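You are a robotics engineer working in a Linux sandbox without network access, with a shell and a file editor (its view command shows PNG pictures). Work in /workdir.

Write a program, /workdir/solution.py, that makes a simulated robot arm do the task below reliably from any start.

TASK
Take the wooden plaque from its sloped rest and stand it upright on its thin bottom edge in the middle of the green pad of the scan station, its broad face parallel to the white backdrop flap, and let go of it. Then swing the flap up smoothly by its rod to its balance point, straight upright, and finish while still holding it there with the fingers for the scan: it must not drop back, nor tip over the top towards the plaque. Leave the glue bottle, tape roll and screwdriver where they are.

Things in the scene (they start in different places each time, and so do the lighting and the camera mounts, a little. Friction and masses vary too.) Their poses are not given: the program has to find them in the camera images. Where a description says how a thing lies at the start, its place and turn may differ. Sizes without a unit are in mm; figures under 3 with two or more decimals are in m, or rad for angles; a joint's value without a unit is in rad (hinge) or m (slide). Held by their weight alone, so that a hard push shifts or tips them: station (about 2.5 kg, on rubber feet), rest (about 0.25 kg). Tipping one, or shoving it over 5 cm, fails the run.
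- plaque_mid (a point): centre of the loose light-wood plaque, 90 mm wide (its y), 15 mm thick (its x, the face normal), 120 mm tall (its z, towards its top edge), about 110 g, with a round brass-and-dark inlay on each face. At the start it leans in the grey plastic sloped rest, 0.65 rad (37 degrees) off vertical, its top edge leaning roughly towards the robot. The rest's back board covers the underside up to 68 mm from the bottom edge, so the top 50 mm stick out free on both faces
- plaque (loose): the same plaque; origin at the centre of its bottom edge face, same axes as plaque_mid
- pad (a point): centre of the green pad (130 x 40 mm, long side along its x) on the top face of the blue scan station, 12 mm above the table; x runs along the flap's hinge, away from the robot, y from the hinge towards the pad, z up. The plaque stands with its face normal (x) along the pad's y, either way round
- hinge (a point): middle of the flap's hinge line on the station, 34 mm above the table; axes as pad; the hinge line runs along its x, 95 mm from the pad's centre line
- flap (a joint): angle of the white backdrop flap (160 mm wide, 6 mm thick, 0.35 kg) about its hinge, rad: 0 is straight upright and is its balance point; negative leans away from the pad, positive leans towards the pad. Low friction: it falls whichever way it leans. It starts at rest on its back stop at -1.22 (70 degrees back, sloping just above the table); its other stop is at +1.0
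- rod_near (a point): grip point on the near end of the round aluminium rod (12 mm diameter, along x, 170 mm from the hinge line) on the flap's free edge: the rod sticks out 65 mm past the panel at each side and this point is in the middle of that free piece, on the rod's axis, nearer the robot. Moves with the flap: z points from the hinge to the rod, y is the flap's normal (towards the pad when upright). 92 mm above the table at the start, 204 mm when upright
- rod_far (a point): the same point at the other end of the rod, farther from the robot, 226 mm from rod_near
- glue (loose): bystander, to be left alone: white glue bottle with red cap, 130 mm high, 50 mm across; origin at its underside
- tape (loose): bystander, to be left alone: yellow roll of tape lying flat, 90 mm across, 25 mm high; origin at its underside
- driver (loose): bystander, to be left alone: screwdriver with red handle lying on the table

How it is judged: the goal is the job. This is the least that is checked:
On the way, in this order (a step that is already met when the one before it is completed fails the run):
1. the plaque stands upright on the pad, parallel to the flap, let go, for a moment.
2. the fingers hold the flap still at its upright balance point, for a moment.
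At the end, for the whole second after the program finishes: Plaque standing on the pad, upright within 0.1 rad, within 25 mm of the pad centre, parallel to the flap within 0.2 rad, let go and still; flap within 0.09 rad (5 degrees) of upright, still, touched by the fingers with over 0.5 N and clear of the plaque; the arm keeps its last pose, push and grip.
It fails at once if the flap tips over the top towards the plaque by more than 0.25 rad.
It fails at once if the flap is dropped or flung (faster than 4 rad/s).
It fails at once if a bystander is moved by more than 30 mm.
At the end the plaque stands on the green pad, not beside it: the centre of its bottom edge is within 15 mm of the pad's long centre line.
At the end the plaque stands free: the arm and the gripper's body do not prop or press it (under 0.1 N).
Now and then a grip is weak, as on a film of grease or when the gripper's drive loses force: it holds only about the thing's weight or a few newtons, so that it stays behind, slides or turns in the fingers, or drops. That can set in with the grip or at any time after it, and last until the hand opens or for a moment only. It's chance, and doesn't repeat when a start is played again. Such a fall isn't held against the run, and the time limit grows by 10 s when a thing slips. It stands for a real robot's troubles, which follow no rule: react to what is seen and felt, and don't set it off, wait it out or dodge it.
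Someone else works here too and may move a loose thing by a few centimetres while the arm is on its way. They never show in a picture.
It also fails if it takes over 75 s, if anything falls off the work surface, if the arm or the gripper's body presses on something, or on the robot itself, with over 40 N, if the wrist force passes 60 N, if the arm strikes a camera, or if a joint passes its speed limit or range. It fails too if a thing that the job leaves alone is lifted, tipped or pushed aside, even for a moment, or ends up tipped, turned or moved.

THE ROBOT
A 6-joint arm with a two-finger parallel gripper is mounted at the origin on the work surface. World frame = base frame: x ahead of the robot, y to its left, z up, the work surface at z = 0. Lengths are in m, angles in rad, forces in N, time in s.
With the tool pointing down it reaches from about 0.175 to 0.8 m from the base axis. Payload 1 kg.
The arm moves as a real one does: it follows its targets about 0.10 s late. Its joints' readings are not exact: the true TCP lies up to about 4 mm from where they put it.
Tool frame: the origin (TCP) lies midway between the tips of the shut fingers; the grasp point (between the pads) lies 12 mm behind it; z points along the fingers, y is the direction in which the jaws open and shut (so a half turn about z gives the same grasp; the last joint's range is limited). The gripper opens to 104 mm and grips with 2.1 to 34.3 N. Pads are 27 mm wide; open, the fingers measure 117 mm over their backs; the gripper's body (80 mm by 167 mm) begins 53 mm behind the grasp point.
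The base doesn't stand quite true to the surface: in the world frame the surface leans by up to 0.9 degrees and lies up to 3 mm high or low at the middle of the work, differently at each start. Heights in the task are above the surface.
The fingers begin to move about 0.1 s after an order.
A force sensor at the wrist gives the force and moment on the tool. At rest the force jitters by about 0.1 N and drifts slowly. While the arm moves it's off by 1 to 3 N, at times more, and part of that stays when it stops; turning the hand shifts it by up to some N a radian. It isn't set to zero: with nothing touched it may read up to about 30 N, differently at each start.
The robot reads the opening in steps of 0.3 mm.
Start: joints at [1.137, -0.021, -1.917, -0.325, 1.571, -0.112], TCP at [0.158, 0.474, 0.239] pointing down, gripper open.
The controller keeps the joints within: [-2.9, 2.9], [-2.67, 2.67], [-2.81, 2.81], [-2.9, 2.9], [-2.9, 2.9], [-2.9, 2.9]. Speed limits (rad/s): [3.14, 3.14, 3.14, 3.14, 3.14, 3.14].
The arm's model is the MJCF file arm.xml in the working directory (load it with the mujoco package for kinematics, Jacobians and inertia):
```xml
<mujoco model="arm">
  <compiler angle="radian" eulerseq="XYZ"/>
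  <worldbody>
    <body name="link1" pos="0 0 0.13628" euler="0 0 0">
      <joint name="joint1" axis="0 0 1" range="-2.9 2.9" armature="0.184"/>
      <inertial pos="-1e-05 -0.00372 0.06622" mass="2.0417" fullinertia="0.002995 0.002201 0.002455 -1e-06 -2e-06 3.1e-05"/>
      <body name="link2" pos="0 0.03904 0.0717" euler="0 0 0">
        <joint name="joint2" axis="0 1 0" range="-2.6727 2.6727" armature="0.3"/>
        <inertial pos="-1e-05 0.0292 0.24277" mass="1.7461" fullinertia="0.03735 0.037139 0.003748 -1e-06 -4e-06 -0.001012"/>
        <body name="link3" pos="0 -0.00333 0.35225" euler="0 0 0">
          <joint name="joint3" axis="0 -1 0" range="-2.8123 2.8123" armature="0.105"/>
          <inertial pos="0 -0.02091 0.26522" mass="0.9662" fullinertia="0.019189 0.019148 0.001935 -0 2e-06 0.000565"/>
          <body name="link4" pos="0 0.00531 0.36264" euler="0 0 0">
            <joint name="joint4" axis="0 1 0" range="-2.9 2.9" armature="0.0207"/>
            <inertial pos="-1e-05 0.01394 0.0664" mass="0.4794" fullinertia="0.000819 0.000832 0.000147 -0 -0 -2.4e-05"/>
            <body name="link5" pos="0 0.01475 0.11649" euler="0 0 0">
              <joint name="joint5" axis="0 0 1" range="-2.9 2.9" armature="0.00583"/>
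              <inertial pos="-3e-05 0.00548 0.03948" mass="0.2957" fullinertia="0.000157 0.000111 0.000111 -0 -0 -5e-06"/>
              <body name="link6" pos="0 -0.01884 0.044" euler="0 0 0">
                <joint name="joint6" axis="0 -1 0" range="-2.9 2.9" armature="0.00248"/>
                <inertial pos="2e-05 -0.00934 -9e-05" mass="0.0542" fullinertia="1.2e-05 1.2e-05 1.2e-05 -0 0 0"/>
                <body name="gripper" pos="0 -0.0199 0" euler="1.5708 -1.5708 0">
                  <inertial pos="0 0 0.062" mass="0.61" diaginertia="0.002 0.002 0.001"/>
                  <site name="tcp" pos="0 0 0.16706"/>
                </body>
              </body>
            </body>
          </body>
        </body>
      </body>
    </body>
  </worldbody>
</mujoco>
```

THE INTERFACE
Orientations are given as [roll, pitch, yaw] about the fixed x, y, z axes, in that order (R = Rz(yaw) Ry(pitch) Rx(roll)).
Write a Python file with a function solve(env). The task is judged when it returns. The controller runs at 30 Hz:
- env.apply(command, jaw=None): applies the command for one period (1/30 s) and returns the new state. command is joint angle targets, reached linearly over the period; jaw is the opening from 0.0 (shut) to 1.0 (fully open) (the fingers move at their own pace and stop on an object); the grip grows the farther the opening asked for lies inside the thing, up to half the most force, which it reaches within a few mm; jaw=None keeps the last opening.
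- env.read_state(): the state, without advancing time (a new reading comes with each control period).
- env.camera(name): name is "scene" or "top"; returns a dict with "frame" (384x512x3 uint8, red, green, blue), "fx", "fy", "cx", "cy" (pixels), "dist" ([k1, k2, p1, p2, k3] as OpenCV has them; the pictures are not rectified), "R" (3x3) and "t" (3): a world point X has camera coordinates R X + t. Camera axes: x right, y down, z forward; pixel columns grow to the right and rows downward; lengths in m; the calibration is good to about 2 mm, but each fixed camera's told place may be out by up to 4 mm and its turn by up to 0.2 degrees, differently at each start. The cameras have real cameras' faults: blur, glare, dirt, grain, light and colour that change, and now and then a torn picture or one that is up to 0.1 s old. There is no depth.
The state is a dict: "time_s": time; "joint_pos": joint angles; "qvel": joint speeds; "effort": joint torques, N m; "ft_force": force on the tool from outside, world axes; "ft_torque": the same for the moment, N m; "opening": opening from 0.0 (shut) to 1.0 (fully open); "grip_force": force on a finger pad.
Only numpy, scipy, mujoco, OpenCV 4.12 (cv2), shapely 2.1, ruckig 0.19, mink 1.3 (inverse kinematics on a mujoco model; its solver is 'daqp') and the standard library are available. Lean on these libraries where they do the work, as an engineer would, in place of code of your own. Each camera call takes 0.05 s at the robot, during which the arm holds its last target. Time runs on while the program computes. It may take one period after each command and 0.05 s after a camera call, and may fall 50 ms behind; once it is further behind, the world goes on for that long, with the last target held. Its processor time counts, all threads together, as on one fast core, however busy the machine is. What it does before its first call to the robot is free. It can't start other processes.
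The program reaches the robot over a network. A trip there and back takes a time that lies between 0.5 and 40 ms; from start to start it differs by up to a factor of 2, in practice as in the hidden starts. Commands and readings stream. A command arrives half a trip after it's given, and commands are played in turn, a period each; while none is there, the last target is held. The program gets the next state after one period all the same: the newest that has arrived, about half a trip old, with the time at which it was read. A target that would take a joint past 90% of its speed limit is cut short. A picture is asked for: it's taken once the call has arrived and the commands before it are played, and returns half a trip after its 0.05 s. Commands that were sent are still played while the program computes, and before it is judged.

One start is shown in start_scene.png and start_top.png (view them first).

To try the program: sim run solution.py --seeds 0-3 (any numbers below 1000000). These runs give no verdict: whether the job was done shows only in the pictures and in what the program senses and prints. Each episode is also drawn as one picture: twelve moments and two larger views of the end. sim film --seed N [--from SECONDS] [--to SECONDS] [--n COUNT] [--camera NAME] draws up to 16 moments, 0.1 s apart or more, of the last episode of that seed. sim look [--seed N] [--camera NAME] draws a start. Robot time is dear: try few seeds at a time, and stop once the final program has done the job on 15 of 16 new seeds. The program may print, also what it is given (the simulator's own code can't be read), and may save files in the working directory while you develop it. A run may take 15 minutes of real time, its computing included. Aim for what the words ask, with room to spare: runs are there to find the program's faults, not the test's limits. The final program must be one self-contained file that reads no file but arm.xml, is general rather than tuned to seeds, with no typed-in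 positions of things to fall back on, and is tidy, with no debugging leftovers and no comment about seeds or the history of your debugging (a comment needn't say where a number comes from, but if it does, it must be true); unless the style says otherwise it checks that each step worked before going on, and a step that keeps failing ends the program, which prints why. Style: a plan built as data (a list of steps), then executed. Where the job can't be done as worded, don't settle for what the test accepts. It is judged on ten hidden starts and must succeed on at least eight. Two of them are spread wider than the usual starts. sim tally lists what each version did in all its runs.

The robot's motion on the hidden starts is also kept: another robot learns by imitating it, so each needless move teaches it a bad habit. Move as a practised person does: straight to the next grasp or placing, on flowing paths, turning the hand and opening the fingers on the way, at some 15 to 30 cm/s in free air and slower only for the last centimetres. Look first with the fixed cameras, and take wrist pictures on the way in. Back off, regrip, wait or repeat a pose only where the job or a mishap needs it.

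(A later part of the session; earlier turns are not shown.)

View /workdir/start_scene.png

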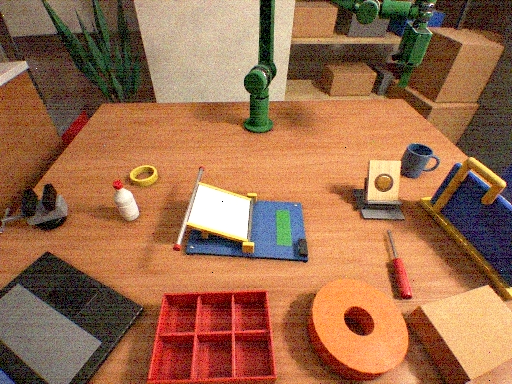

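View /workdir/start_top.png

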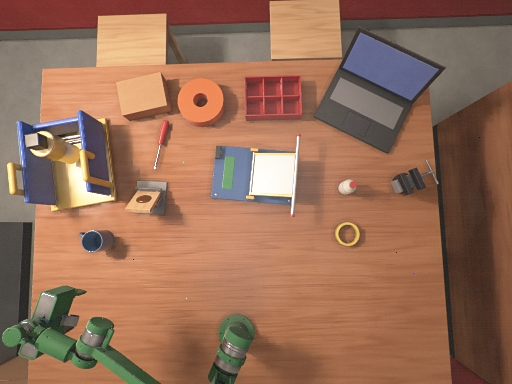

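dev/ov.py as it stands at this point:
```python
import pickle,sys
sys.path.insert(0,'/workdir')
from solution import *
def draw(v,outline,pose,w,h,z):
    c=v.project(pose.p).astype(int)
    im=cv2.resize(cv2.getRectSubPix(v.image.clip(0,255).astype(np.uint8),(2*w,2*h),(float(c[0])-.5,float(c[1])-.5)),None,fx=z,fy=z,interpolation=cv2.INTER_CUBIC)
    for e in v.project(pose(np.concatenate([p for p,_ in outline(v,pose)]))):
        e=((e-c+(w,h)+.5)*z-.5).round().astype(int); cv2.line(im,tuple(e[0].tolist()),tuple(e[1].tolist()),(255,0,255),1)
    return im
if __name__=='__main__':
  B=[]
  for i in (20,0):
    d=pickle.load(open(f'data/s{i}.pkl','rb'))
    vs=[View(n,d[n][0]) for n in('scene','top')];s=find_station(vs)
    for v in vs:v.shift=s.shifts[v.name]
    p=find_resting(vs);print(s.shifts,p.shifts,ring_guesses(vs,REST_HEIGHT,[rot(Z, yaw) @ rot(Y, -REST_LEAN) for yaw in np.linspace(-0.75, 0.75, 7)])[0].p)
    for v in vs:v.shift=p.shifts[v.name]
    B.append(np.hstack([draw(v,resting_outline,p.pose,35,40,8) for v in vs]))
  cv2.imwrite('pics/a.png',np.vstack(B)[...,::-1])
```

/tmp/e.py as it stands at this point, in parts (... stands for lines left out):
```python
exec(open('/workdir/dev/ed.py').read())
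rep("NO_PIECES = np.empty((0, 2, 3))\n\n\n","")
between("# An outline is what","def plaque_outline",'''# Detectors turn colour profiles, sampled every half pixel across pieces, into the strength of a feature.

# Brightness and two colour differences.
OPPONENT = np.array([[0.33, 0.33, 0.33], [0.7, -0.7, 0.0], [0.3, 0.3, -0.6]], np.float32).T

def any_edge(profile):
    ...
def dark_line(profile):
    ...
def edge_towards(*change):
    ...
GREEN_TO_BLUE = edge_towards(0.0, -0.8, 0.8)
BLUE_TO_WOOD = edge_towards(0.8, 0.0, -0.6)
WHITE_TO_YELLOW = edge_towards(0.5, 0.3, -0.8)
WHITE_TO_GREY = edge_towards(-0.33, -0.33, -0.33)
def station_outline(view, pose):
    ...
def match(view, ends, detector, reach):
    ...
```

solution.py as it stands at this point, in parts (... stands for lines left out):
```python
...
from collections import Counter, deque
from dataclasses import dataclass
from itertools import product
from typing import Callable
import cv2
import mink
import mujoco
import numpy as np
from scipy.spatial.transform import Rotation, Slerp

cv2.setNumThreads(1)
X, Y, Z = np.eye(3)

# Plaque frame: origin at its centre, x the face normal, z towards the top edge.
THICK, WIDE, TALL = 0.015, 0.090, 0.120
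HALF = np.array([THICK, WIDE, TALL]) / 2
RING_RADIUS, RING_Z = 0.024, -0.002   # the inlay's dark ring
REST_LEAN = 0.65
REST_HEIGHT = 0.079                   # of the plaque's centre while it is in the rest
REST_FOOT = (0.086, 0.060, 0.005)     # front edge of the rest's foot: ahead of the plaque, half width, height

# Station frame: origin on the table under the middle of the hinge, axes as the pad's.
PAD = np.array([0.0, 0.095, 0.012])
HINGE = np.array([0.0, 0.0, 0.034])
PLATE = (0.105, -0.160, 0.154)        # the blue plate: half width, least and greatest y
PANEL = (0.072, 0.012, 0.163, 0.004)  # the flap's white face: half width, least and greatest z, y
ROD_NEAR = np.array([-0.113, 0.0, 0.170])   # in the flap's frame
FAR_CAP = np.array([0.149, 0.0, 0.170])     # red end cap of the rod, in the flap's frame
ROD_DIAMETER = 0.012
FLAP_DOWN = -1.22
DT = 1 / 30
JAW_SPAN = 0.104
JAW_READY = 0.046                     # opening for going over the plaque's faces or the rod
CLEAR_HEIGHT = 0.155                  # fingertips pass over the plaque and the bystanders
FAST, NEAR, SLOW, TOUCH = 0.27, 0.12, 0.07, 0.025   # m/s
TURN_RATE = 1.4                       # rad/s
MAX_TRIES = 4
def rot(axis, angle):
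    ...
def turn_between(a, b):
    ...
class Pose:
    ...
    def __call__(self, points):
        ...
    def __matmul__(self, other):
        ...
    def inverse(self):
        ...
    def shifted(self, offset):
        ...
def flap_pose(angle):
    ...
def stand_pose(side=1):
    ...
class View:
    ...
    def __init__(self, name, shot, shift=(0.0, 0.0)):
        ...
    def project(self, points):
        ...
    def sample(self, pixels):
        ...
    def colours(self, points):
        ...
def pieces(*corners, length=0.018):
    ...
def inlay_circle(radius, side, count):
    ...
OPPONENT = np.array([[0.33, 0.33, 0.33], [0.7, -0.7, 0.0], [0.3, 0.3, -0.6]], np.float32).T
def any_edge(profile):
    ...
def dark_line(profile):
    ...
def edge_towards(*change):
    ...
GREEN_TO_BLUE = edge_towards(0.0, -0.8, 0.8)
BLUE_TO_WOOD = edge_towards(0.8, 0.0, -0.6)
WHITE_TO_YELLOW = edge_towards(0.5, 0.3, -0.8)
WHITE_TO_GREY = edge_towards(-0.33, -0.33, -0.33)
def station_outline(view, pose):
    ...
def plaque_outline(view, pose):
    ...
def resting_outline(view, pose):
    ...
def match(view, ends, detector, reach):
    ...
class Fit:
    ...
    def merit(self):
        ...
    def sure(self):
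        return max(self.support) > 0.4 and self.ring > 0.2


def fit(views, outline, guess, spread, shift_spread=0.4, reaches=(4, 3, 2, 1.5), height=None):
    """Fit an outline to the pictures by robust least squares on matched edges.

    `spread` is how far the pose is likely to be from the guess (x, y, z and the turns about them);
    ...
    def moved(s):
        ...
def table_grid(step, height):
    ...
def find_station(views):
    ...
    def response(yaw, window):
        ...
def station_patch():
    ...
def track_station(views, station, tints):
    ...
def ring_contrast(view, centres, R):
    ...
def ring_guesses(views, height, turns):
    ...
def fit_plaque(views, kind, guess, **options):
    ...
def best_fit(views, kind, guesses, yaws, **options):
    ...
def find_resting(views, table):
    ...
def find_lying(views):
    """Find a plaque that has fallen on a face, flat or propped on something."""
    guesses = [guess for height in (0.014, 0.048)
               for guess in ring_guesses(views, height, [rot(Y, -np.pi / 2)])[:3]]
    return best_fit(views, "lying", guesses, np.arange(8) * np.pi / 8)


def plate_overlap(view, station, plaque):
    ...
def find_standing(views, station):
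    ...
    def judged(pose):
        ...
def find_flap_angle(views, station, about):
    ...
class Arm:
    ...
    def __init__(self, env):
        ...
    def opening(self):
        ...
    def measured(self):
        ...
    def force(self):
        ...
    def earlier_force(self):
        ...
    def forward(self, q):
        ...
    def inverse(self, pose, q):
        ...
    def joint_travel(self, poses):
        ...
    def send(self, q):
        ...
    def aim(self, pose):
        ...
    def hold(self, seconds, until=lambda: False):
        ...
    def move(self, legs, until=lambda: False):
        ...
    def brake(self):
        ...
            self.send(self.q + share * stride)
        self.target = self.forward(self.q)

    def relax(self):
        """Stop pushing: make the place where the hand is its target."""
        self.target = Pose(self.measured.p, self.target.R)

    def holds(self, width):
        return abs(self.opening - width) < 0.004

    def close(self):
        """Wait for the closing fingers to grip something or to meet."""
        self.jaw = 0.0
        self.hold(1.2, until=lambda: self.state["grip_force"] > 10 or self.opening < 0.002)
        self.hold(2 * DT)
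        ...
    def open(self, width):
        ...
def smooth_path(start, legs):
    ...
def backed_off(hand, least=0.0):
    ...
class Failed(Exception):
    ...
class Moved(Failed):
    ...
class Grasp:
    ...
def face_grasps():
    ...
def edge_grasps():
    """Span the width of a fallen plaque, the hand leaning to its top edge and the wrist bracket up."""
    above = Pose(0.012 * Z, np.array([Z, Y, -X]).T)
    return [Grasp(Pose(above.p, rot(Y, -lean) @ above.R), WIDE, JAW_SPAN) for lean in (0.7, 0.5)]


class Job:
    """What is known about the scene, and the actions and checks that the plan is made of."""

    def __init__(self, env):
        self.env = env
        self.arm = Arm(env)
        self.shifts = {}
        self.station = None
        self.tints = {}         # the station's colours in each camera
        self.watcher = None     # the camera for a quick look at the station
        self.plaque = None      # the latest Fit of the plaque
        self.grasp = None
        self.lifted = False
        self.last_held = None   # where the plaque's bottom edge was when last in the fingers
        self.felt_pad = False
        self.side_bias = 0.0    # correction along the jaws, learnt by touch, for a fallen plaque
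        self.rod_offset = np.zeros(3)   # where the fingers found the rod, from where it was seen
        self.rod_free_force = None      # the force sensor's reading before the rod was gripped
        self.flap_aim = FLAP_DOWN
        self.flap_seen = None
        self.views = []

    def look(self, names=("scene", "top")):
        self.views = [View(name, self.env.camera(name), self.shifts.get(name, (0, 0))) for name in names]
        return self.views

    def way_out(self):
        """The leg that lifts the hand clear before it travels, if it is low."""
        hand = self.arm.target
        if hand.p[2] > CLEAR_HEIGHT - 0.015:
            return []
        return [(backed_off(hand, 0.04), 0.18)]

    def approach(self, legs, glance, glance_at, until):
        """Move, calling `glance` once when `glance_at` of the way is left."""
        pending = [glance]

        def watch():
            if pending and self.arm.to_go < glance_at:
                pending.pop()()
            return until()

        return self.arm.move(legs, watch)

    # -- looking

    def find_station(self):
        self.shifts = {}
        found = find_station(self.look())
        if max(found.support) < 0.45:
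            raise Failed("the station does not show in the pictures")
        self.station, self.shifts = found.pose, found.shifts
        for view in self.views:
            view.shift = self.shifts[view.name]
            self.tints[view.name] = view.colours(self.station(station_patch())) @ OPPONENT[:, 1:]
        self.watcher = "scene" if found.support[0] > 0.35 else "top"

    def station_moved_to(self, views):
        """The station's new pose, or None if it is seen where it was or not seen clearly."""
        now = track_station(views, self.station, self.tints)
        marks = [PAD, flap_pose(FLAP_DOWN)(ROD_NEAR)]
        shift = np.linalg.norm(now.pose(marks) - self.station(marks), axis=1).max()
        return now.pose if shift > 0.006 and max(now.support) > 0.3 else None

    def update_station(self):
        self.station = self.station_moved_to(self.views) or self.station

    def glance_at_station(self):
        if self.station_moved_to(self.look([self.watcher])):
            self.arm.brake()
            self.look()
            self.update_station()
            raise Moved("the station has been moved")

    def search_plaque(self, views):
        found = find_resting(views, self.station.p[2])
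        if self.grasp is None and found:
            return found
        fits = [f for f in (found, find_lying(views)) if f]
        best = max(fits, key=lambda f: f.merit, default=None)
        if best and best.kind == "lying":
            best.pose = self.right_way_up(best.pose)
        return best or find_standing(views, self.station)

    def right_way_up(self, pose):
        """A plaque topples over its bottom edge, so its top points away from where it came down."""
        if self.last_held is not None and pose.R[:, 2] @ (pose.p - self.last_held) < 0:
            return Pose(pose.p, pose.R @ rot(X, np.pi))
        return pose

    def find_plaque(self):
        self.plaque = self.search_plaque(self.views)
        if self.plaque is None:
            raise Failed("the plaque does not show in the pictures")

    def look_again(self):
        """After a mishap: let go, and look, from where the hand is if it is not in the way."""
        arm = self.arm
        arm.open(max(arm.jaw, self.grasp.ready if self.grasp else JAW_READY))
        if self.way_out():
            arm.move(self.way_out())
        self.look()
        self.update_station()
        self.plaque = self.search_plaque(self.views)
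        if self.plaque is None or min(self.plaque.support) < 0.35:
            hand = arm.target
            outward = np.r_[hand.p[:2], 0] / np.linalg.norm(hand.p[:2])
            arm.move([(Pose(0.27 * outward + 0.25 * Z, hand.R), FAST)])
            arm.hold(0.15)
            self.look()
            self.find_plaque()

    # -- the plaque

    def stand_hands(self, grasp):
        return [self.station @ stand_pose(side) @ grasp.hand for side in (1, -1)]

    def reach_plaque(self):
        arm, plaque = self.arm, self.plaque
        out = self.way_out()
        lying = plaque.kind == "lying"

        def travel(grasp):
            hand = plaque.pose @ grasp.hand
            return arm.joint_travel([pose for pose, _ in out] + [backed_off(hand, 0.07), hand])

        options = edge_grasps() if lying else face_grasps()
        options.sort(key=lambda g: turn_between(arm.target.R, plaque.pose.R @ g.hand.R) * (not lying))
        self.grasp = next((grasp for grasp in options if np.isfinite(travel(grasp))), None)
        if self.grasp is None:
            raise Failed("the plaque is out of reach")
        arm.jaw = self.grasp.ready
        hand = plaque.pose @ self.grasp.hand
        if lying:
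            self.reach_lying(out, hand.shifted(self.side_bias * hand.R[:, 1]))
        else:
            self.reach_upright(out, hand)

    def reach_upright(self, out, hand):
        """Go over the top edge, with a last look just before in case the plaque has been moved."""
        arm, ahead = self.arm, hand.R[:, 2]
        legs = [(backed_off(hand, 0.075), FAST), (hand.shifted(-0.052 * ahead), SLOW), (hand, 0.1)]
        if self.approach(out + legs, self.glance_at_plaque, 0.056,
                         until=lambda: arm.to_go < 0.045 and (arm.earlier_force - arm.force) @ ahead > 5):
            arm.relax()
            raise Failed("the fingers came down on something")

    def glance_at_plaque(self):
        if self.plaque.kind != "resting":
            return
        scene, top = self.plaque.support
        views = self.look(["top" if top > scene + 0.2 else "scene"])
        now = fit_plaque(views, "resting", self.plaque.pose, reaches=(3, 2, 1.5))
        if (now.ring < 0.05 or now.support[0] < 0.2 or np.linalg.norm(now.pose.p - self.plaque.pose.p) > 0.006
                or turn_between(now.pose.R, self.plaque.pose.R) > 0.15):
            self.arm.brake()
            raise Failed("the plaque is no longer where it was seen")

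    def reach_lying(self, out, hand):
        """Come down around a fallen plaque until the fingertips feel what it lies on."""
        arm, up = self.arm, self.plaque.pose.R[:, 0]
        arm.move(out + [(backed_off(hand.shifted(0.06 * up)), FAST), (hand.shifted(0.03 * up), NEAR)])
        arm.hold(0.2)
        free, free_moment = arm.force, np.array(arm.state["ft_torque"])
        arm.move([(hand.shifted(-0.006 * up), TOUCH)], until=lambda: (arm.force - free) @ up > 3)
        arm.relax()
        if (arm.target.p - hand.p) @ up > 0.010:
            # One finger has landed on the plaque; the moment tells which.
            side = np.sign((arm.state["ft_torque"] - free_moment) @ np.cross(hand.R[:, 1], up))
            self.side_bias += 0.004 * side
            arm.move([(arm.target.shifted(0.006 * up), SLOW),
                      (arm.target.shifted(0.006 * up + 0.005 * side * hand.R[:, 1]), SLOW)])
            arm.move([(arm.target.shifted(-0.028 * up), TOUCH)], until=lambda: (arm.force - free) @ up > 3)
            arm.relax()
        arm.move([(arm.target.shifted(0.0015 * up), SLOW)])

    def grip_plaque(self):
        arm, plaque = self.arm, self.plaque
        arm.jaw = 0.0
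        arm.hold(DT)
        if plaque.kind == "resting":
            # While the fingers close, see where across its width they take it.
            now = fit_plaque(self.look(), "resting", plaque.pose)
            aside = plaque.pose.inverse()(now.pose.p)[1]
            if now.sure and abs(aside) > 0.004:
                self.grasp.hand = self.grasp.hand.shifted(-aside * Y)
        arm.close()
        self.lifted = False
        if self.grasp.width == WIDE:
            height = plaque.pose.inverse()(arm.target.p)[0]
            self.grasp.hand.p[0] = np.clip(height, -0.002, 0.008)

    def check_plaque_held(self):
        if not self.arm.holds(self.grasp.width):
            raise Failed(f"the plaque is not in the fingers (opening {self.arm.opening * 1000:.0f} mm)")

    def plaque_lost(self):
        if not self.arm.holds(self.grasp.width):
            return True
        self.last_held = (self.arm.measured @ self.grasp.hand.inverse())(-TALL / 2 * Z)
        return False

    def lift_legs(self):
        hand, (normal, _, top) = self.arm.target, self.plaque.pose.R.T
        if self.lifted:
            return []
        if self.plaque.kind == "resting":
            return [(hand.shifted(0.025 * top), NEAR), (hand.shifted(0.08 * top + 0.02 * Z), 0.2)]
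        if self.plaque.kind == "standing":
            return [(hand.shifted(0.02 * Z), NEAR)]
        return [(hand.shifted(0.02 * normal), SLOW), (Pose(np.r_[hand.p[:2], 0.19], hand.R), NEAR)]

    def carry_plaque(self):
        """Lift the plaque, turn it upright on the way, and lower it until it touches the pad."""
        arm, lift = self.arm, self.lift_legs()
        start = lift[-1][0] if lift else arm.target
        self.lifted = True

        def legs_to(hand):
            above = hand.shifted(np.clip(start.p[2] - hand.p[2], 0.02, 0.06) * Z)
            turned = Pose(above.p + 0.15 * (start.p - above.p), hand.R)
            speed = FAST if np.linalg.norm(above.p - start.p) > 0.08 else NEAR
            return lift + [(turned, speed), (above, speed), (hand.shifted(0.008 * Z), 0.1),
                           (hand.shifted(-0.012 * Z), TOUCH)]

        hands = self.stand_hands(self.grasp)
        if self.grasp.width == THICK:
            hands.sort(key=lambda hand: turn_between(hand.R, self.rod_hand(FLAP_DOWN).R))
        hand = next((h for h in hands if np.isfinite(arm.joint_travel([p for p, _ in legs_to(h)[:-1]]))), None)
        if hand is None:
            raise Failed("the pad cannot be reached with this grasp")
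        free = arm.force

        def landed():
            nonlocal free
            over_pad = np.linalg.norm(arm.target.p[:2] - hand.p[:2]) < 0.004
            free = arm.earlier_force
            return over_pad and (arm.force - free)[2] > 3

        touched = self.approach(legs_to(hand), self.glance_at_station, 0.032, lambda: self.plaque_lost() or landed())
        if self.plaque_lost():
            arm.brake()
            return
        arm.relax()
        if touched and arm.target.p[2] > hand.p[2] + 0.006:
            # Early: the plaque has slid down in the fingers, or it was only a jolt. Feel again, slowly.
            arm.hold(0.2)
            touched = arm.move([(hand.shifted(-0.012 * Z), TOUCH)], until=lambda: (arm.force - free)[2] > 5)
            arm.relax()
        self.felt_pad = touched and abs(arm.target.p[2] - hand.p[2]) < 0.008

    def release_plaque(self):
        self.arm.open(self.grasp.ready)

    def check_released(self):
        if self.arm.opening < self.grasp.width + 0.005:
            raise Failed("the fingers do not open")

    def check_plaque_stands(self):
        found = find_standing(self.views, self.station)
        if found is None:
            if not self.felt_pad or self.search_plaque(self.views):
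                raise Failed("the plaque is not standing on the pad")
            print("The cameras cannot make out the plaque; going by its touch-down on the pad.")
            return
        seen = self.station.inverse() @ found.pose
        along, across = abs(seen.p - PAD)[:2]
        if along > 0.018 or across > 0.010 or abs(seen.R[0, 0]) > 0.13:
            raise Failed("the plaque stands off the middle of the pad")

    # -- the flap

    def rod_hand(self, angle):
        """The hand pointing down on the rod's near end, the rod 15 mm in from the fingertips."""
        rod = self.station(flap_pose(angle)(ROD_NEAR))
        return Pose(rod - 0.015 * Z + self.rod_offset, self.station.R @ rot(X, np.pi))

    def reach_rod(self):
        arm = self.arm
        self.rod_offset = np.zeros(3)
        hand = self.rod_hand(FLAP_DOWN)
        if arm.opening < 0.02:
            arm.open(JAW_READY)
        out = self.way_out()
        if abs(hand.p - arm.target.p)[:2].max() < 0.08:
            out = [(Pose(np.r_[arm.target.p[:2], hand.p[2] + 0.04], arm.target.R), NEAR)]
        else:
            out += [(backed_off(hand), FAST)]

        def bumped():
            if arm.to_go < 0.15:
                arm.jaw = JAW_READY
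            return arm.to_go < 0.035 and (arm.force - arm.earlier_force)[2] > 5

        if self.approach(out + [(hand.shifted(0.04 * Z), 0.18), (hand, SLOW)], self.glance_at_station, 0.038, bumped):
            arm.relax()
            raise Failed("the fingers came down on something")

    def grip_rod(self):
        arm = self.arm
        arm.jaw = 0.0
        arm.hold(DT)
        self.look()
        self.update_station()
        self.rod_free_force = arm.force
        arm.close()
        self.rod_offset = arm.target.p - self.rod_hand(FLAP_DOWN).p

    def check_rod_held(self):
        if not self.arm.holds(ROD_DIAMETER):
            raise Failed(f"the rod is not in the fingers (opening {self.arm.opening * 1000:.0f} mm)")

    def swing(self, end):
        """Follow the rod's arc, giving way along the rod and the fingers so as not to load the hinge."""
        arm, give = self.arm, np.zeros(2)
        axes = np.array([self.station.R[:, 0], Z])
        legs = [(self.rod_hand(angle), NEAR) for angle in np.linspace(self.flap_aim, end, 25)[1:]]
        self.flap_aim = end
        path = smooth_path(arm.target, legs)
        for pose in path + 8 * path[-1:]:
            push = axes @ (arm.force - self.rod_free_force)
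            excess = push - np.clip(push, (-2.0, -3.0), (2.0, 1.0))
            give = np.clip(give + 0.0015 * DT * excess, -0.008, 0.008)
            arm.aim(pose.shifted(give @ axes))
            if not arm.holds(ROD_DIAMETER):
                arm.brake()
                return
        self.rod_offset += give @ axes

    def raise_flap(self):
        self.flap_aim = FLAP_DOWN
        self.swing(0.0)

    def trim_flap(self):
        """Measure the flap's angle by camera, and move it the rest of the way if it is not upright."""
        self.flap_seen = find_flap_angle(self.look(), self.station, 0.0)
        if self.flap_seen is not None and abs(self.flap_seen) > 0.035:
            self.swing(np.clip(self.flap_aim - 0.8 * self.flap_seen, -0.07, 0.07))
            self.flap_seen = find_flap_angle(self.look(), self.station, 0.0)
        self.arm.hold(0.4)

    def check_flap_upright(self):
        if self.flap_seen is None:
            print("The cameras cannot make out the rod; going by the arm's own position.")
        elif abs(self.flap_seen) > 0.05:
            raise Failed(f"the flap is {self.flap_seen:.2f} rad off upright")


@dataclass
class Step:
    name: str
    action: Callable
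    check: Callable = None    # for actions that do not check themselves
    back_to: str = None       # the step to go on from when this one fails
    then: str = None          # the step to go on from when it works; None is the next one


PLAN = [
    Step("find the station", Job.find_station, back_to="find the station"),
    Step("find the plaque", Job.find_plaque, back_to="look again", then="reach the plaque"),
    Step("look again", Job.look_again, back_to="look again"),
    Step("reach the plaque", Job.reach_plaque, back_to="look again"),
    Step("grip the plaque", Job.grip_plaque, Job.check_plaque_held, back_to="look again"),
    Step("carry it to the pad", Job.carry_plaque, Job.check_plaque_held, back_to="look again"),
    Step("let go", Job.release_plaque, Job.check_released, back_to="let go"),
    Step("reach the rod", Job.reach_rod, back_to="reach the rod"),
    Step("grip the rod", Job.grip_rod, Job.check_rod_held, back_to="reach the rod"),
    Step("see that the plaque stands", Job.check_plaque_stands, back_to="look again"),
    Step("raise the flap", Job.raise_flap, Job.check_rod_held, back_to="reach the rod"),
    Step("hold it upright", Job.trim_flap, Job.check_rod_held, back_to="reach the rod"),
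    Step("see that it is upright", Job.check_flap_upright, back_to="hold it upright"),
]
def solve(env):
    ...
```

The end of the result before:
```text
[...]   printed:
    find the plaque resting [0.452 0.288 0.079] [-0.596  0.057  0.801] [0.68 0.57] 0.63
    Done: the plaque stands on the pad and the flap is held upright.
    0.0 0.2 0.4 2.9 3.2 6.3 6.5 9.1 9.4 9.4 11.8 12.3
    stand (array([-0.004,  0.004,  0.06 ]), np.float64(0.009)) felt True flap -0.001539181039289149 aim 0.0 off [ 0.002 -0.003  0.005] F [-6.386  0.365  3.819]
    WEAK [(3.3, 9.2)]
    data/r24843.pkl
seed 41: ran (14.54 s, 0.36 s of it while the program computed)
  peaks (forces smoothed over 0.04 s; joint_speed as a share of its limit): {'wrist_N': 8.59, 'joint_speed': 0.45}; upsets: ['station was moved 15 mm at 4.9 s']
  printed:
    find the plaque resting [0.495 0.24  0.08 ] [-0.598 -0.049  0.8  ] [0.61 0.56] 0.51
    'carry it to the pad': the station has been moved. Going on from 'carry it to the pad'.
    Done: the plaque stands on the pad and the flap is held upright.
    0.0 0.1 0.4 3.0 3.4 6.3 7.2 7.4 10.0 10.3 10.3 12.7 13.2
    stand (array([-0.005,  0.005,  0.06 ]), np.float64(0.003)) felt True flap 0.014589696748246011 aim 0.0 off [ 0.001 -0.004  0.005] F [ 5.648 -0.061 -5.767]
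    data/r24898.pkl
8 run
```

```bash
cd /workdir; cat > dev/g.py <<'E'
import pickle,glob,sys
sys.path.insert(0,'/workdir');sys.path.insert(0,'/workdir/dev')
from solution import *
from ov import draw
np.set_printoptions(precision=3,suppress=True)
B=[]
for f in sorted(glob.glob('data/r*.pkl')):
    L,sh=pickle.load(open(f,'rb'))
    vs=[View(x[1],x[2]) for x in sh[:2]];s=find_station(vs);vs=[View(x[1],x[2],s.shifts[x[1]]) for x in sh[:2]]
    p=find_resting(vs,s.pose.p[2]);x=sh[2];v=View(x[1],x[2],s.shifts[x[1]])
    n=fit_plaque([v],'resting',p.pose,reaches=(3,2,1.5));print(f,x[1],(n.pose.p-p.pose.p)*1e3,'%.3f'%turn_between(n.pose.R,p.pose.R),np.array(n.support),'%.2f'%n.ring)
    B.append(draw(v,resting_outline,n.pose,30,40,4))
cv2.imwrite('pics/a.png',np.hstack(B)[...,::-1])
E
python dev/g.py
```

View /workdir/pics/a.png

```text
data/r22256.pkl scene [-1.363  0.389 -0.105] 0.002 [0.737] 0.40
data/r22257.pkl scene [-2.535  1.736 -1.   ] 0.005 [0.679] 0.40
data/r22258.pkl scene [ 1.49  -0.478 -0.109] 0.023 [0.657] 0.40
data/r22259.pkl scene [-0.637  0.049  0.031] 0.003 [0.71] 0.40
data/r24731.pkl scene [-0.481  0.378  0.09 ] 0.005 [0.614] 0.35
data/r24840.pkl scene [-4.622  3.641 -1.389] 0.026 [0.456] 0.40
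data/r24843.pkl scene [-3.523  2.744 -1.161] 0.018 [0.645] 0.40
data/r24898.pkl scene [0.152 0.485 0.116] 0.003 [0.609] 0.40
```

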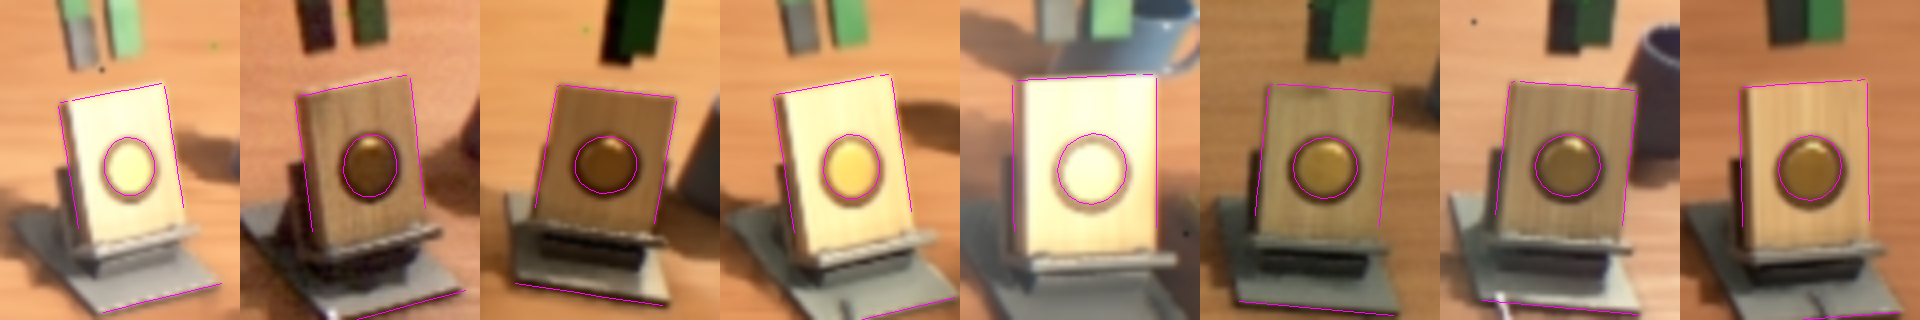

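```bash
cd /workdir; cat > /tmp/e.py <<'E'
exec(open('/workdir/dev/ed.py').read())
between("    def glance_at_plaque","    def reach_lying",'''    def plaque_stayed(self, views):
        """Whether the plaque still shows in its rest where it was seen."""
        before = self.plaque.pose
        now = fit(views, resting_outline, before, (0.02, 0.02, 1e-4, 1e-4, 1e-4, 0.1), 0.2, (3, 2, 1.5))
        return (max(now.support) > 0.3 and np.linalg.norm(now.pose.p - before.p) < 0.007
                and turn_between(now.pose.R, before.R) < 0.15)

    def glance_at_plaque(self):
        scene, top = self.plaque.support
        if self.plaque.kind != "resting" or self.plaque_stayed(self.look(["top" if top > scene + 0.2 else "scene"])):
            return
        if not self.plaque_stayed(self.look()):
            self.arm.brake()
            raise Failed("the plaque is no longer where it was seen")

''')
between("    def glance_at_station","    def find_plaque" if False else "    def search_plaque",'''    def glance_at_station(self):
        """Look with one camera, and with both if the station seems to have been moved."""
        now = self.station_moved_to(self.look([self.watcher])) and self.station_moved_to(self.look())
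        if now:
            self.station = now
            self.arm.brake()
            raise Moved("the station has been moved")

''')
rep("        if self.grasp is None and found:","        if found and (self.last_held is None or min(found.support) > 0.45):")
save()
E
python /tmp/e.py; rm data/r*
run(){ echo "$2" > dev/cfg.json; sim run dev/h.py --seeds $1; }
run 39 '{"step":"carry it to the pad","at":0.25}'; run 34 '{"step":"carry it to the pad","at":1.3}';  run 36 '{"step":"carry it to the pad","at":2.0}'; run 37 '{"step":"raise the flap","at":0.4,"jaw":0.3}'
```

```text
seed 39: ran (17.37 s, 0.49 s of it while the program computed)
  peaks (forces smoothed over 0.04 s; joint_speed as a share of its limit): {'wrist_N': 7.65, 'joint_speed': 0.45}
  printed:
    find the plaque resting [0.473 0.248 0.081] [-0.596  0.097  0.797] [0.58 0.54] 0.70
    'carry it to the pad': the plaque is not in the fingers (opening 20 mm). Going on from 'look again'.
    look again resting [0.472 0.247 0.081] [-0.595  0.095  0.798] [0.6  0.51] 0.71
    Done: the plaque stands on the pad and the flap is held upright.
    0.0 0.1 0.3 2.9 3.2 3.8 5.1 6.4 6.8 10.0 10.2 12.8 13.2 13.2 15.6 16.1
    stand (array([-0.002,  0.004,  0.06 ]), np.float64(0.002)) felt True flap 0.01027251188200057 aim 0.0 off [-0.    -0.004  0.005] F [ 4.262 -1.555  1.064]
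    WEAK [(3.6, 0.0), (3.8, 0.0)]
    data/r692.pkl
seed 39 drawn, picture: /workdir/pics/film_39_39.png
1 run
seed 34: ran (23.63 s, 1.31 s of it while the program computed)
  peaks (forces smoothed over 0.04 s; joint_speed as a share of its limit): {'wrist_N': 7.94, 'joint_speed': 0.58}
  printed:
    find the plaque resting [0.466 0.325 0.078] [-0.581 -0.18   0.794] [0.74 0.59] 0.61
    'carry it to the pad': the plaque is not in the fingers (opening 20 mm). Going on from 'look again'.
    look again lying [0.526 0.179 0.008] [ 0.895 -0.446  0.025] [0.81 0.66] 0.40
    Done: the plaque stands on the pad and the flap is held upright.
    0.0 0.2 0.5 3.0 3.3 5.0 6.2 11.1 11.3 16.0 16.2 19.1 19.4 19.4 21.8 22.3
    stand (array([-0.   ,  0.002,  0.061]), np.float64(-0.014)) felt True flap 0.0012242745359878572 aim 0.0 off [ 0.003 -0.     0.005] F [ 2.697 -0.407  1.843]
    WEAK [(4.7, 0.2), (4.9, 0.0)]
    data/r2070.pkl
seed 34 drawn, picture: /workdir/pics/film_40_34.png
1 run
seed 36: ran (40.63 s, 2.73 s of it while the program computed)
  peaks (forces smoothed over 0.04 s; joint_speed as a share of its limit): {'wrist_N': 11.53, 'joint_speed': 0.48}
  printed:
    find the plaque resting [0.489 0.262 0.081] [-0.575 -0.16   0.802] [0.71 0.64] 0.55
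    'carry it to the pad': the plaque is not in the fingers (opening 20 mm). Going on from 'look again'.
    look again lying [ 0.546 -0.031  0.037] [ 0.441 -0.885 -0.149] [0.69 0.42] 0.27
    'see that the plaque stands': the plaque is not standing on the pad. Going on from 'look again'.
    look again lying [ 0.535 -0.067  0.02 ] [ 0.005 -1.     0.007] [0.84 0.82] 0.80
    Done: the plaque stands on the pad and the flap is held upright.
    0.0 0.1 0.3 3.0 3.3 5.7 6.8 11.4 11.7 16.5 16.7 19.6 20.0 20.8 22.7 27.3 27.6 32.9 33.1 36.0 36.4 36.4 38.8 39.3
    stand (array([0.005, 0.004, 0.061]), np.float64(-0.035)) felt True flap 0.006689906641425545 aim 0.0 off [ 0.002 -0.002  0.005] F [ 2.81  -0.754  0.192]
    WEAK [(5.4, 0.0), (5.6, 0.0)]
    data/r3294.pkl
seed 36 drawn, picture: /workdir/pics/film_41_36.png
1 run
seed 37: ran (15.74 s, 0.49 s of it while the program computed)
  peaks (forces smoothed over 0.04 s; joint_speed as a share of its limit): {'wrist_N': 11.26, 'joint_speed': 0.41}
  printed:
    find the plaque resting [0.379 0.373 0.072] [-0.58   0.145  0.802] [0.67 0.62] 0.67
    'raise the flap': the rod is not in the fingers (opening 28 mm). Going on from 'reach the rod'.
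    Done: the plaque stands on the pad and the flap is held upright.
    0.0 0.2 0.5 2.6 2.9 6.0 6.2 8.9 9.2 9.2 10.0 11.2 11.5 11.5 13.9 14.4
    stand (array([-0.   ,  0.004,  0.06 ]), np.float64(-0.005)) felt True flap 3.2038898972607686e-05 aim 0.0 off [ 0.002 -0.002  0.004] F [-1.209 -1.134  5.119]
    WEAK [(9.7, 0.6), (9.9, 0.6)]
    data/r4830.pkl
seed 37 drawn, picture: /workdir/pics/film_42_37.png
1 run
```

View /workdir/pics/film_40_34.png

```bash
cd /workdir; sim film --seed 34 --from 4.5 --to 6.0 --n 16;  sim film --seed 36 --from 5.2 --to 19 --n 16; cat > dev/l.py <<'E'
import pickle,glob,sys
sys.path.insert(0,'/workdir');sys.path.insert(0,'/workdir/dev')
import solution as S
from solution import *
from ov import draw
np.set_printoptions(precision=3,suppress=True)
B=[]
for f in sys.argv[1:]:
    L,sh=pickle.load(open(f,'rb'))
    vs=[View(x[1],x[2]) for x in sh[:2]];s=find_station(vs)
    for a,b in zip(sh,sh[1:]):
      if a[0]=='look again' and a[1]=='scene':
        vs=[View(x[1],x[2],s.shifts[x[1]]) for x in (a,b)];p=find_lying(vs)
        if not p: continue
        out=[]
        for v in vs:
            S.RING_Z=0
            e=fit([v],lambda v,q:plaque_outline(v,q)[:1],p.pose,(.01,.01,1e-4,1e-4,1e-4,.1),.01,(2,1.5));r=fit([v],lambda v,q:plaque_outline(v,q)[1:],p.pose,(.01,.01,1e-4,1e-4,1e-4,1e-4),.01,(2,1.5))
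            out.append(e.pose.inverse()(r.pose.p)*1e3);S.RING_Z=-.002
        print(f,a[3],p.pose.p,p.pose.R[:,2],out)
        B.append(np.vstack([draw(v,plaque_outline,p.pose,40,40,5) for v in vs]))
cv2.imwrite('pics/a.png',np.hstack(B)[...,::-1])
E
python dev/l.py data/r2070.pkl data/r3294.pkl
```

View /workdir/pics/a.png

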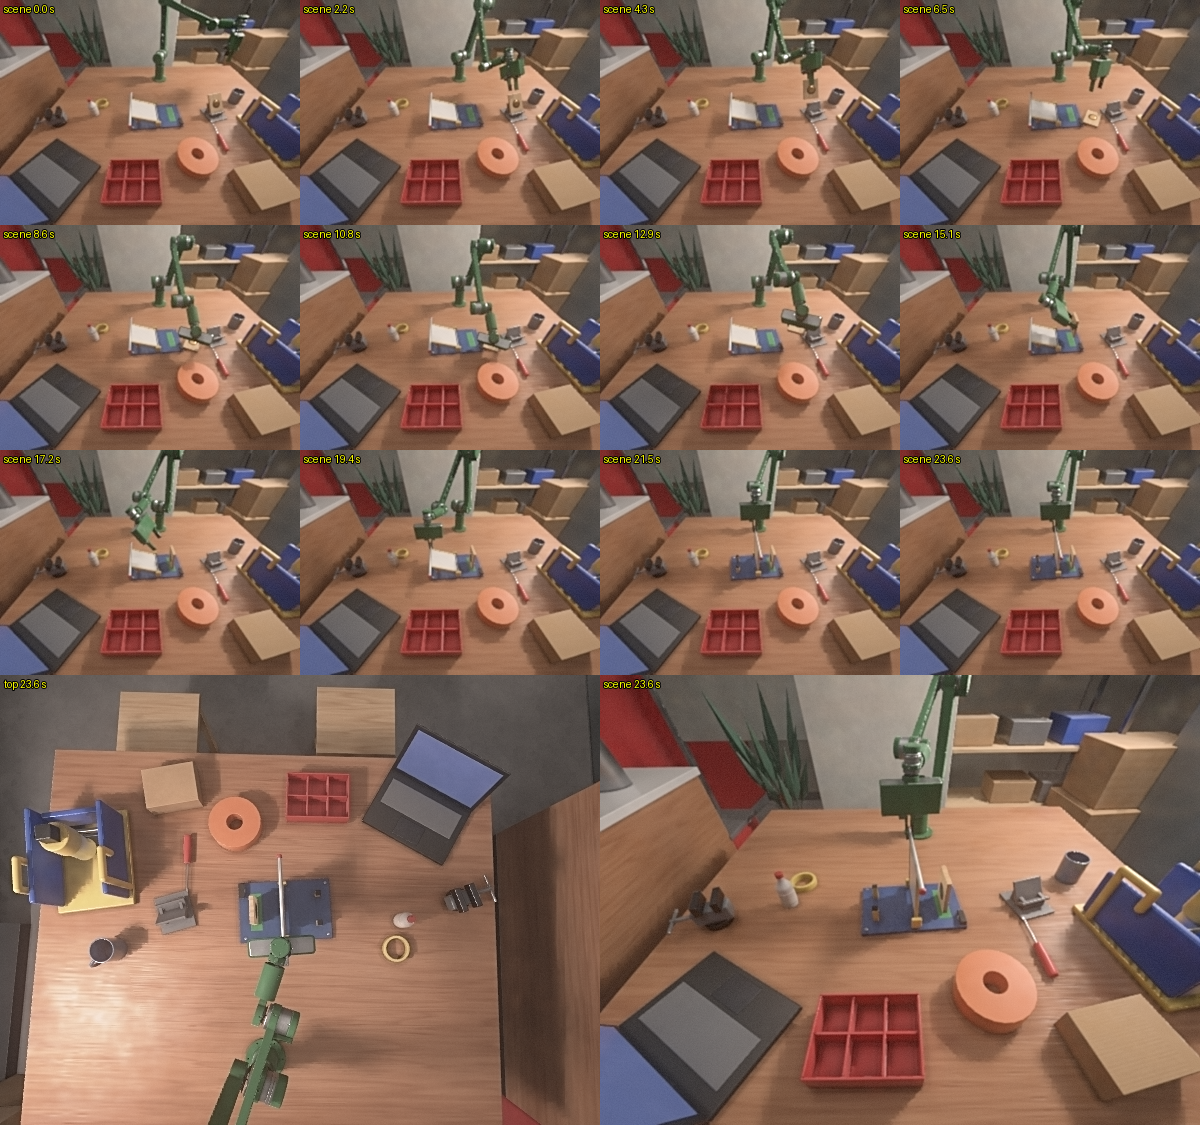

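```text
picture: /workdir/pics/part_1_34.png
picture: /workdir/pics/part_2_36.png
data/r2070.pkl 5.25 [0.526 0.179 0.008] [ 0.895 -0.446  0.025] [array([ 0.072, -0.232, -2.751]), array([ 0.117,  1.647, -4.98 ])]
data/r3294.pkl 5.9583 [ 0.546 -0.031  0.037] [ 0.441 -0.885 -0.149] [array([-0.414,  0.132, -2.764]), array([-0.534,  1.218, -3.848])]
data/r3294.pkl 21.8917 [ 0.535 -0.067  0.02 ] [ 0.005 -1.     0.007] [array([ 0.03 , -0.664, -4.241]), array([ 0.033,  0.39 , -4.693])]
```

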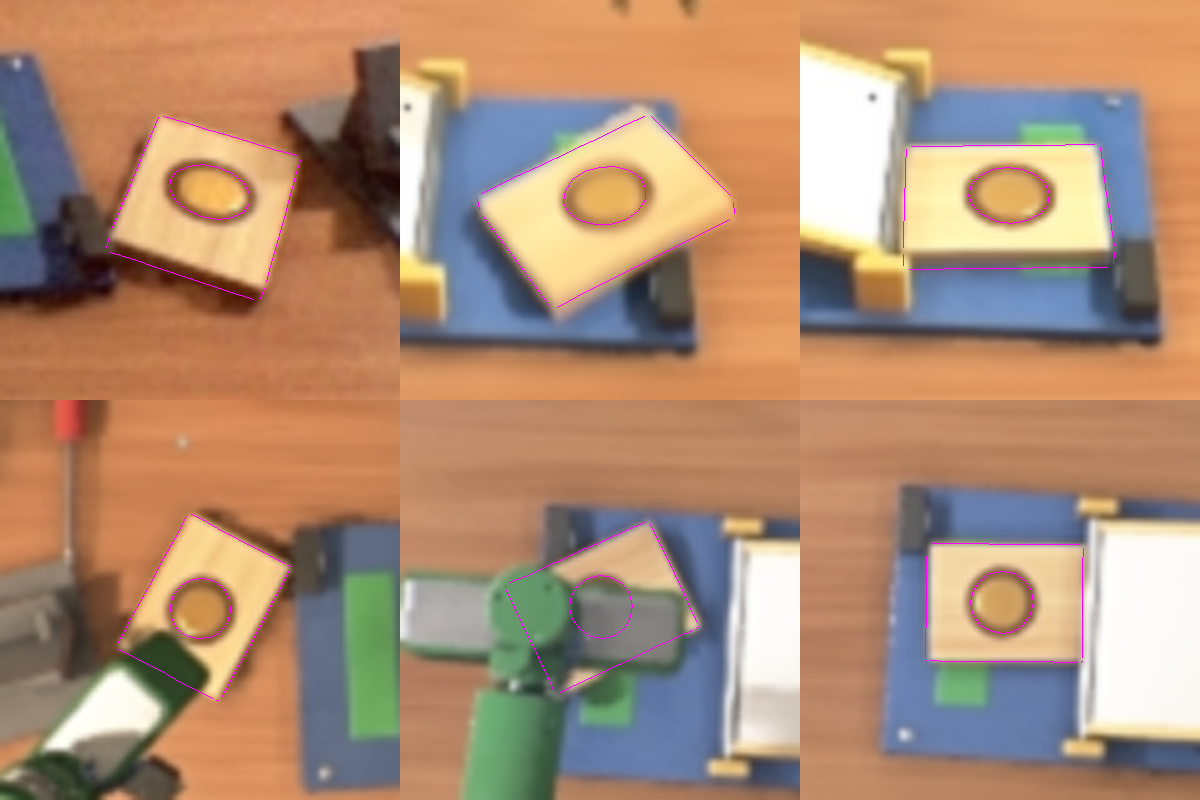

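```bash
cd /workdir; export OMP_NUM_THREADS=1 OPENBLAS_NUM_THREADS=1; cat > /tmp/e.py <<'E'
exec(open('/workdir/dev/ed.py').read())
rep("RING_RADIUS, RING_Z = 0.024, -0.002   # the inlay's dark ring","RING_RADIUS, RING_Z = 0.024, -0.004   # the inlay's dark ring, a little below the centre")
rep("REST_HEIGHT = 0.079 ","REST_HEIGHT = 0.080 ")
rep("REST_FOOT = (0.086,","REST_FOOT = (0.087,")
rep('''    return best_fit(views, "lying", guesses, np.arange(8) * np.pi / 8)
''','''    found = best_fit(views, "lying", guesses, np.arange(8) * np.pi / 8)
    if found is None:
        return None
    # The inlay is off centre, so only one of the two ways round fits both it and the edges.
    ways = [fit_plaque(views, "lying", Pose(found.pose(rise * Z), found.pose.R @ rot(X, turn)), reaches=(2, 1.5))
            for turn, rise in ((0.0, 0.0), (np.pi, 0.0), (np.pi, RING_Z))]
    return max(ways, key=lambda f: f.merit)
''')
between("    def search_plaque","    def find_plaque",'''    def search_plaque(self):
        found = find_resting(self.views, self.station.p[2])
        if found and (self.grasp is None or min(found.support) > 0.45):
            return found
        fits = [f for f in (found, find_lying(self.views)) if f]
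        return max(fits, key=lambda f: f.merit) if fits else find_standing(self.views, self.station)

''')
s=s.replace("self.search_plaque(self.views)","self.search_plaque()")
rep("        self.last_held = None   # where the plaque's bottom edge was when last in the fingers\n","")
between("    def plaque_lost","    def lift_legs","")
rep("lambda: self.plaque_lost() or landed())","\n                                lambda: arm.lost(self.grasp.width) or landed())")
rep("0.032, \n","0.055,\n")
rep("        if self.plaque_lost():","        if arm.lost(self.grasp.width):")
rep("            if not arm.holds(ROD_DIAMETER):","            if arm.lost(ROD_DIAMETER):")
rep('''    def holds(self, width):
        return abs(self.opening - width) < 0.004
''','''    def lost(self, width):
        """Whether the fingers have shut past the width of what they should be holding."""
        return self.opening < width - 0.005
''')
between("    def check_plaque_held","    def lift_legs",'''    def check_plaque_gripped(self):
        if abs(self.arm.opening - self.grasp.width) > 0.005:
            raise Failed(f"the fingers stopped at {self.arm.opening * 1000:.0f} mm, not on the plaque")

    def check_plaque_held(self):
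        if self.arm.lost(self.grasp.width):
            raise Failed("the plaque has slipped out of the fingers")

''')
between("    def check_rod_held","    def swing",'''    def check_rod_gripped(self):
        if abs(self.arm.opening - ROD_DIAMETER) > 0.005:
            raise Failed(f"the fingers stopped at {self.arm.opening * 1000:.0f} mm, not on the rod")

    def check_rod_held(self):
        if self.arm.lost(ROD_DIAMETER):
            raise Failed("the rod has slipped out of the fingers")

''')
rep("Job.grip_plaque, Job.check_plaque_held","Job.grip_plaque, Job.check_plaque_gripped")
rep("Job.grip_rod, Job.check_rod_held","Job.grip_rod, Job.check_rod_gripped")
rep("        if arm.opening < 0.02:\n            arm.open(JAW_READY)","        if arm.jaw < JAW_READY:\n            arm.open(JAW_READY)")
rep("            self.station = now\n            self.arm.brake()\n","            self.station = now\n")
rep("            self.arm.brake()\n            raise Failed(\"the plaque is no","            raise Failed(\"the plaque is no")
rep("""            arm.move(self.way_out())
        self.look()""","""            arm.move(self.way_out())
        if self.lifted:
            arm.hold(0.5)   # a dropped plaque may still be tumbling
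        self.look()""")
rep("        if self.plaque is None or min(self.plaque.support) < 0.35:","        if self.plaque is None or not self.plaque.clear:")
rep('''        return max(self.support) > 0.4 and self.ring > 0.2
''','''        return max(self.support) > 0.4 and self.ring > 0.2

    @property
    def clear(self):
        """Both cameras show it well."""
        return min(self.support) > 0.35 and (self.kind != "lying" or self.ring > 0.45)
''')
rep("""        arm.move(out + [(backed_off(hand.shifted(0.06 * up)), FAST), (hand.shifted(0.03 * up), NEAR)])
""","""        legs = [(backed_off(hand.shifted(0.06 * up)), FAST), (hand.shifted(0.026 * up), 0.1)]
        if arm.move(out + legs, until=lambda: arm.to_go < 0.1 and (arm.force - arm.earlier_force) @ up > 6):
            arm.relax()
            raise Failed("the hand came down on something beside the plaque")
""")
save()
E
python /tmp/e.py; python dev/t.py | cut -c1-150; cat > dev/l2.py <<'E'
import pickle,sys
sys.path.insert(0,'/workdir')
from solution import *
np.set_printoptions(precision=3,suppress=True)
for f in sys.argv[1:]:
    L,sh=pickle.load(open(f,'rb'))
    s=find_station([View(x[1],x[2]) for x in sh[:2]])
    for a,b in zip(sh,sh[1:]):
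      if a[0]=='look again' and a[1]=='scene':
        vs=[View(x[1],x[2],s.shifts[x[1]]) for x in (a,b)];p=find_lying(vs)
        if p: print(p.pose.p,p.pose.R[:,2],p.merit,p.clear,[fit_plaque(vs,'lying',Pose(p.pose(r*Z),p.pose.R@rot(X,np.pi)),reaches=(2,1.5)).merit for r in (0,RING_Z)])
E
python dev/l2.py data/r2070.pkl data/r3294.pkl
run(){ echo "$2" > dev/cfg.json; sim run dev/h.py --seeds $1; }
run 36 '{"step":"carry it to the pad","at":2.0}'; run 42,43 '{"step":"carry it to the pad","at":1.6}'
```

```text
0 [ 0.5564 -0.1054  0.0037] -0.243 [0.77 0.71] | [0.5027 0.3407 0.089 ] 0.186 0.59 [0.67 0.57] 0.08 0.27 flap -1.220 2.42 None 0.5 0.5 t0.032
1 [ 0.5299 -0.121  -0.0009] 0.228 [0.87 0.82] | [0.4407 0.2146 0.0804] -0.016 0.71 [0.72 0.71] 0.07 0.18 flap -1.228 2.84 None 0.1 0.1 t0.027
2 [ 0.5246 -0.1127 -0.0012] -0.203 [0.86 0.83] | [0.4811 0.32   0.084 ] -0.265 0.72 [0.59 0.7 ] 0.07 0.26 flap -1.221 2.72 None 0.5 0.5 t0.027
3 [ 0.4804 -0.0479 -0.0007] 0.041 [0.85 0.78] | [0.404  0.3619 0.0802] -0.189 0.68 [0.62 0.7 ] 0.06 0.18 flap -1.213 2.69 None 0.8 1.0 t0.027
10 [ 0.5338 -0.1378  0.0007] -0.174 [0.87 0.86] | [0.4274 0.2516 0.0844] 0.250 0.66 [0.71 0.66] 0.07 0.19 flap -1.229 2.70 None 0.3 0.4 t0.029
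11 [ 0.5079 -0.217  -0.0014] -0.236 [0.79 0.31] | [0.4351 0.2118 0.0773] -0.207 0.62 [0.71 0.61] 0.09 0.17 flap -1.232 2.56 None 0.3 0.3 t0.028
12 [ 0.5851 -0.0733  0.0003] -0.164 [0.81 0.81] | [0.5214 0.2568 0.0785] -0.209 0.63 [0.66 0.68] 0.07 0.23 flap -1.209 2.61 None 0.1 0.1 t0.037
13 [ 0.5796 -0.1192  0.0009] -0.118 [0.89 0.65] | [0.4425 0.279  0.0825] -0.300 0.60 [0.81 0.55] 0.07 0.25 flap -1.226 2.57 None 0.1 0.1 t0.027
14 [ 0.5299 -0.1911  0.0016] 0.181 [0.88 0.84] | [0.4434 0.2139 0.0811] 0.180 0.65 [0.8  0.69] 0.07 0.22 flap -1.219 2.79 None 0.1 0.1 t0.028
15 [ 0.5876 -0.0874 -0.001 ] -0.226 [0.78 0.79] | [0.506  0.2474 0.0828] -0.045 0.56 [0.7  0.58] 0.08 0.19 flap -1.214 2.40 None 0.2 0.3 t0.030
16 [ 0.5425 -0.0654  0.0003] -0.078 [0.66 0.79] | [0.4768 0.2922 0.0794] 0.262 0.58 [0.73 0.63] 0.07 0.21 flap -1.203 2.53 None 0.1 0.2 t0.030
17 [ 0.6026 -0.0955  0.0002] -0.064 [0.81 0.86] | [0.4775 0.3133 0.0843] 0.090 0.64 [0.53 0.58] 0.07 0.19 flap -1.229 2.38 None 0.4 0.5 t0.027
18 [ 0.4565 -0.1499 -0.0003] -0.213 [0.74 0.79] | [0.4347 0.2194 0.0802] 0.092 0.57 [0.73 0.66] 0.07 0.17 flap -1.220 2.53 None 0.7 0.9 t0.027
19 [ 0.5562 -0.1432 -0.0004] -0.218 [0.84 0.79] | [0.4725 0.2231 0.0821] 0.073 0.63 [0.7  0.44] 0.06 0.29 flap -1.224 2.40 None 0.2 0.2 t0.027
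20 [ 0.5009 -0.0975  0.0003] 0.012 [0.74 0.8 ] | [0.4394 0.2576 0.0771] 0.357 0.56 [0.77 0.55] 0.07 0.17 flap -1.216 2.44 None 0.3 0.3 t0.027
21 [ 0.4891 -0.204   0.0033] -0.206 [0.41 0.83] | [0.4087 0.2191 0.083 ] -0.150 0.69 [0.42 0.55] 0.06 0.25 flap -1.178 2.36 None 1.4 1.4 t0.027
[-0.0004  0.0035  0.0602] [np.float64(0.6989174763731737), np.float64(0.5878445124512761)] [np.float64(0.8229954614220878), np.float64(0.7509433962264
[-0.0026  0.0027  0.0605] [np.float64(0.7640456084438285), np.float64(0.4518864154439761)] [np.float64(0.7589743589743589), np.float64(0.4577656675749
[0.526 0.179 0.007] [ 0.894 -0.448  0.001] 2.36274753141585 False [np.float64(1.0989101547668954), np.float64(2.229357787828114)]
[ 0.545 -0.031  0.035] [ 0.465 -0.86  -0.211] 1.5917540367364176 False [np.float64(0.9601313032737613), np.float64(0.9185309543246247)]
[ 0.535 -0.068  0.02 ] [ 0.006 -1.     0.016] 3.3395960957836164 True [np.float64(1.26331137756359), np.float64(2.861070677979835)]
seed 36: ran (28.62 s, 2.73 s of it while the program computed)
  peaks (forces smoothed over 0.04 s; joint_speed as a share of its limit): {'wrist_N': 7.71, 'joint_speed': 0.49}
  printed:
    find the plaque resting [0.488 0.262 0.081] [-0.572 -0.162  0.804] [0.78 0.64] 0.57
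    'carry it to the pad': the plaque has slipped out of the fingers. Going on from 'look again'.
    look again lying [ 0.543 -0.033  0.03 ] [ 0.454 -0.891  0.011] [0.83 0.93] 0.71
    Done: the plaque stands on the pad and the flap is held upright.
    0.0 0.2 0.4 3.1 3.5 6.1 11.6 15.9 16.2 21.0 21.2 24.1 24.4 24.4 26.8 27.3
    stand (array([0.005, 0.004, 0.061]), np.float64(-0.043)) felt True flap 0.005239501507956008 aim 0.0 off [ 0.003 -0.002  0.005] F [ 1.481 -0.587  1.927]
    WEAK [(5.6, 0.0), (5.8, 0.0), (6.0, 0.0)]
    data/r7727.pkl
seed 36 drawn, picture: /workdir/pics/film_43_36.png
1 run
seed 42: ran (26.57 s, 2.38 s of it while the program computed)
  peaks (forces smoothed over 0.04 s; joint_speed as a share of its limit): {'wrist_N': 9.0, 'joint_speed': 0.69}
  printed:
    find the plaque resting [0.357 0.393 0.086] [-0.591 -0.132  0.796] [0.78 0.68] 0.51
    'carry it to the pad': the plaque has slipped out of the fingers. Going on from 'look again'.
    look again lying [0.466 0.149 0.027] [ 0.533 -0.805  0.26 ] [0.83 0.81] 0.56
    Done: the plaque stands on the pad and the flap is held upright.
    0.0 0.2 0.3 2.4 2.7 5.0 9.4 14.0 14.3 18.9 19.1 22.0 22.4 22.4 24.8 25.3
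    stand (array([ 0.004, -0.001,  0.061]), np.float64(-0.011)) felt True flap 0.004076870779723108 aim 0.0 off [ 0.001 -0.     0.005] F [ 5.297 -1.009 -2.496]
    WEAK [(4.4, 0.0), (4.6, 0.0), (4.8, 0.0)]
    data/r9047.pkl
seed 43: ran (27.09 s, 1.59 s of it while the program computed)
  peaks (forces smoothed over 0.04 s; joint_speed as a share of its limit): {'wrist_N': 6.84, 'joint_speed': 0.53}
  printed:
    find the plaque resting [0.494 0.252 0.083] [-0.594  0.073  0.801] [0.59 0.57] 0.65
    'carry it to the pad': the plaque has slipped out of the fingers. Going on from 'look again'.
    look again lying [0.545 0.008 0.026] [ 0.549 -0.804  0.227] [0.89 0.92] 0.73
    Done: the plaque stands on the pad and the flap is held upright.
    0.0 0.1 0.3 2.9 3.3 5.5 9.5 14.2 14.5 19.4 19.6 22.6 22.9 22.9 25.3 25.8
    stand (array([0.   , 0.005, 0.06 ]), np.float64(-0.012)) felt True flap 0.014080695785465058 aim 0.0 off [ 0.002 -0.002  0.005] F [ 5.193 -0.436 -2.982]
    WEAK [(5.0, 0.0), (5.2, 0.0), (5.4, 0.0)]
    data/r9048.pkl
seed 42 drawn, picture: /workdir/pics/film_45_42.png
seed 43 drawn, picture: /workdir/pics/film_45_43.png
2 run
```

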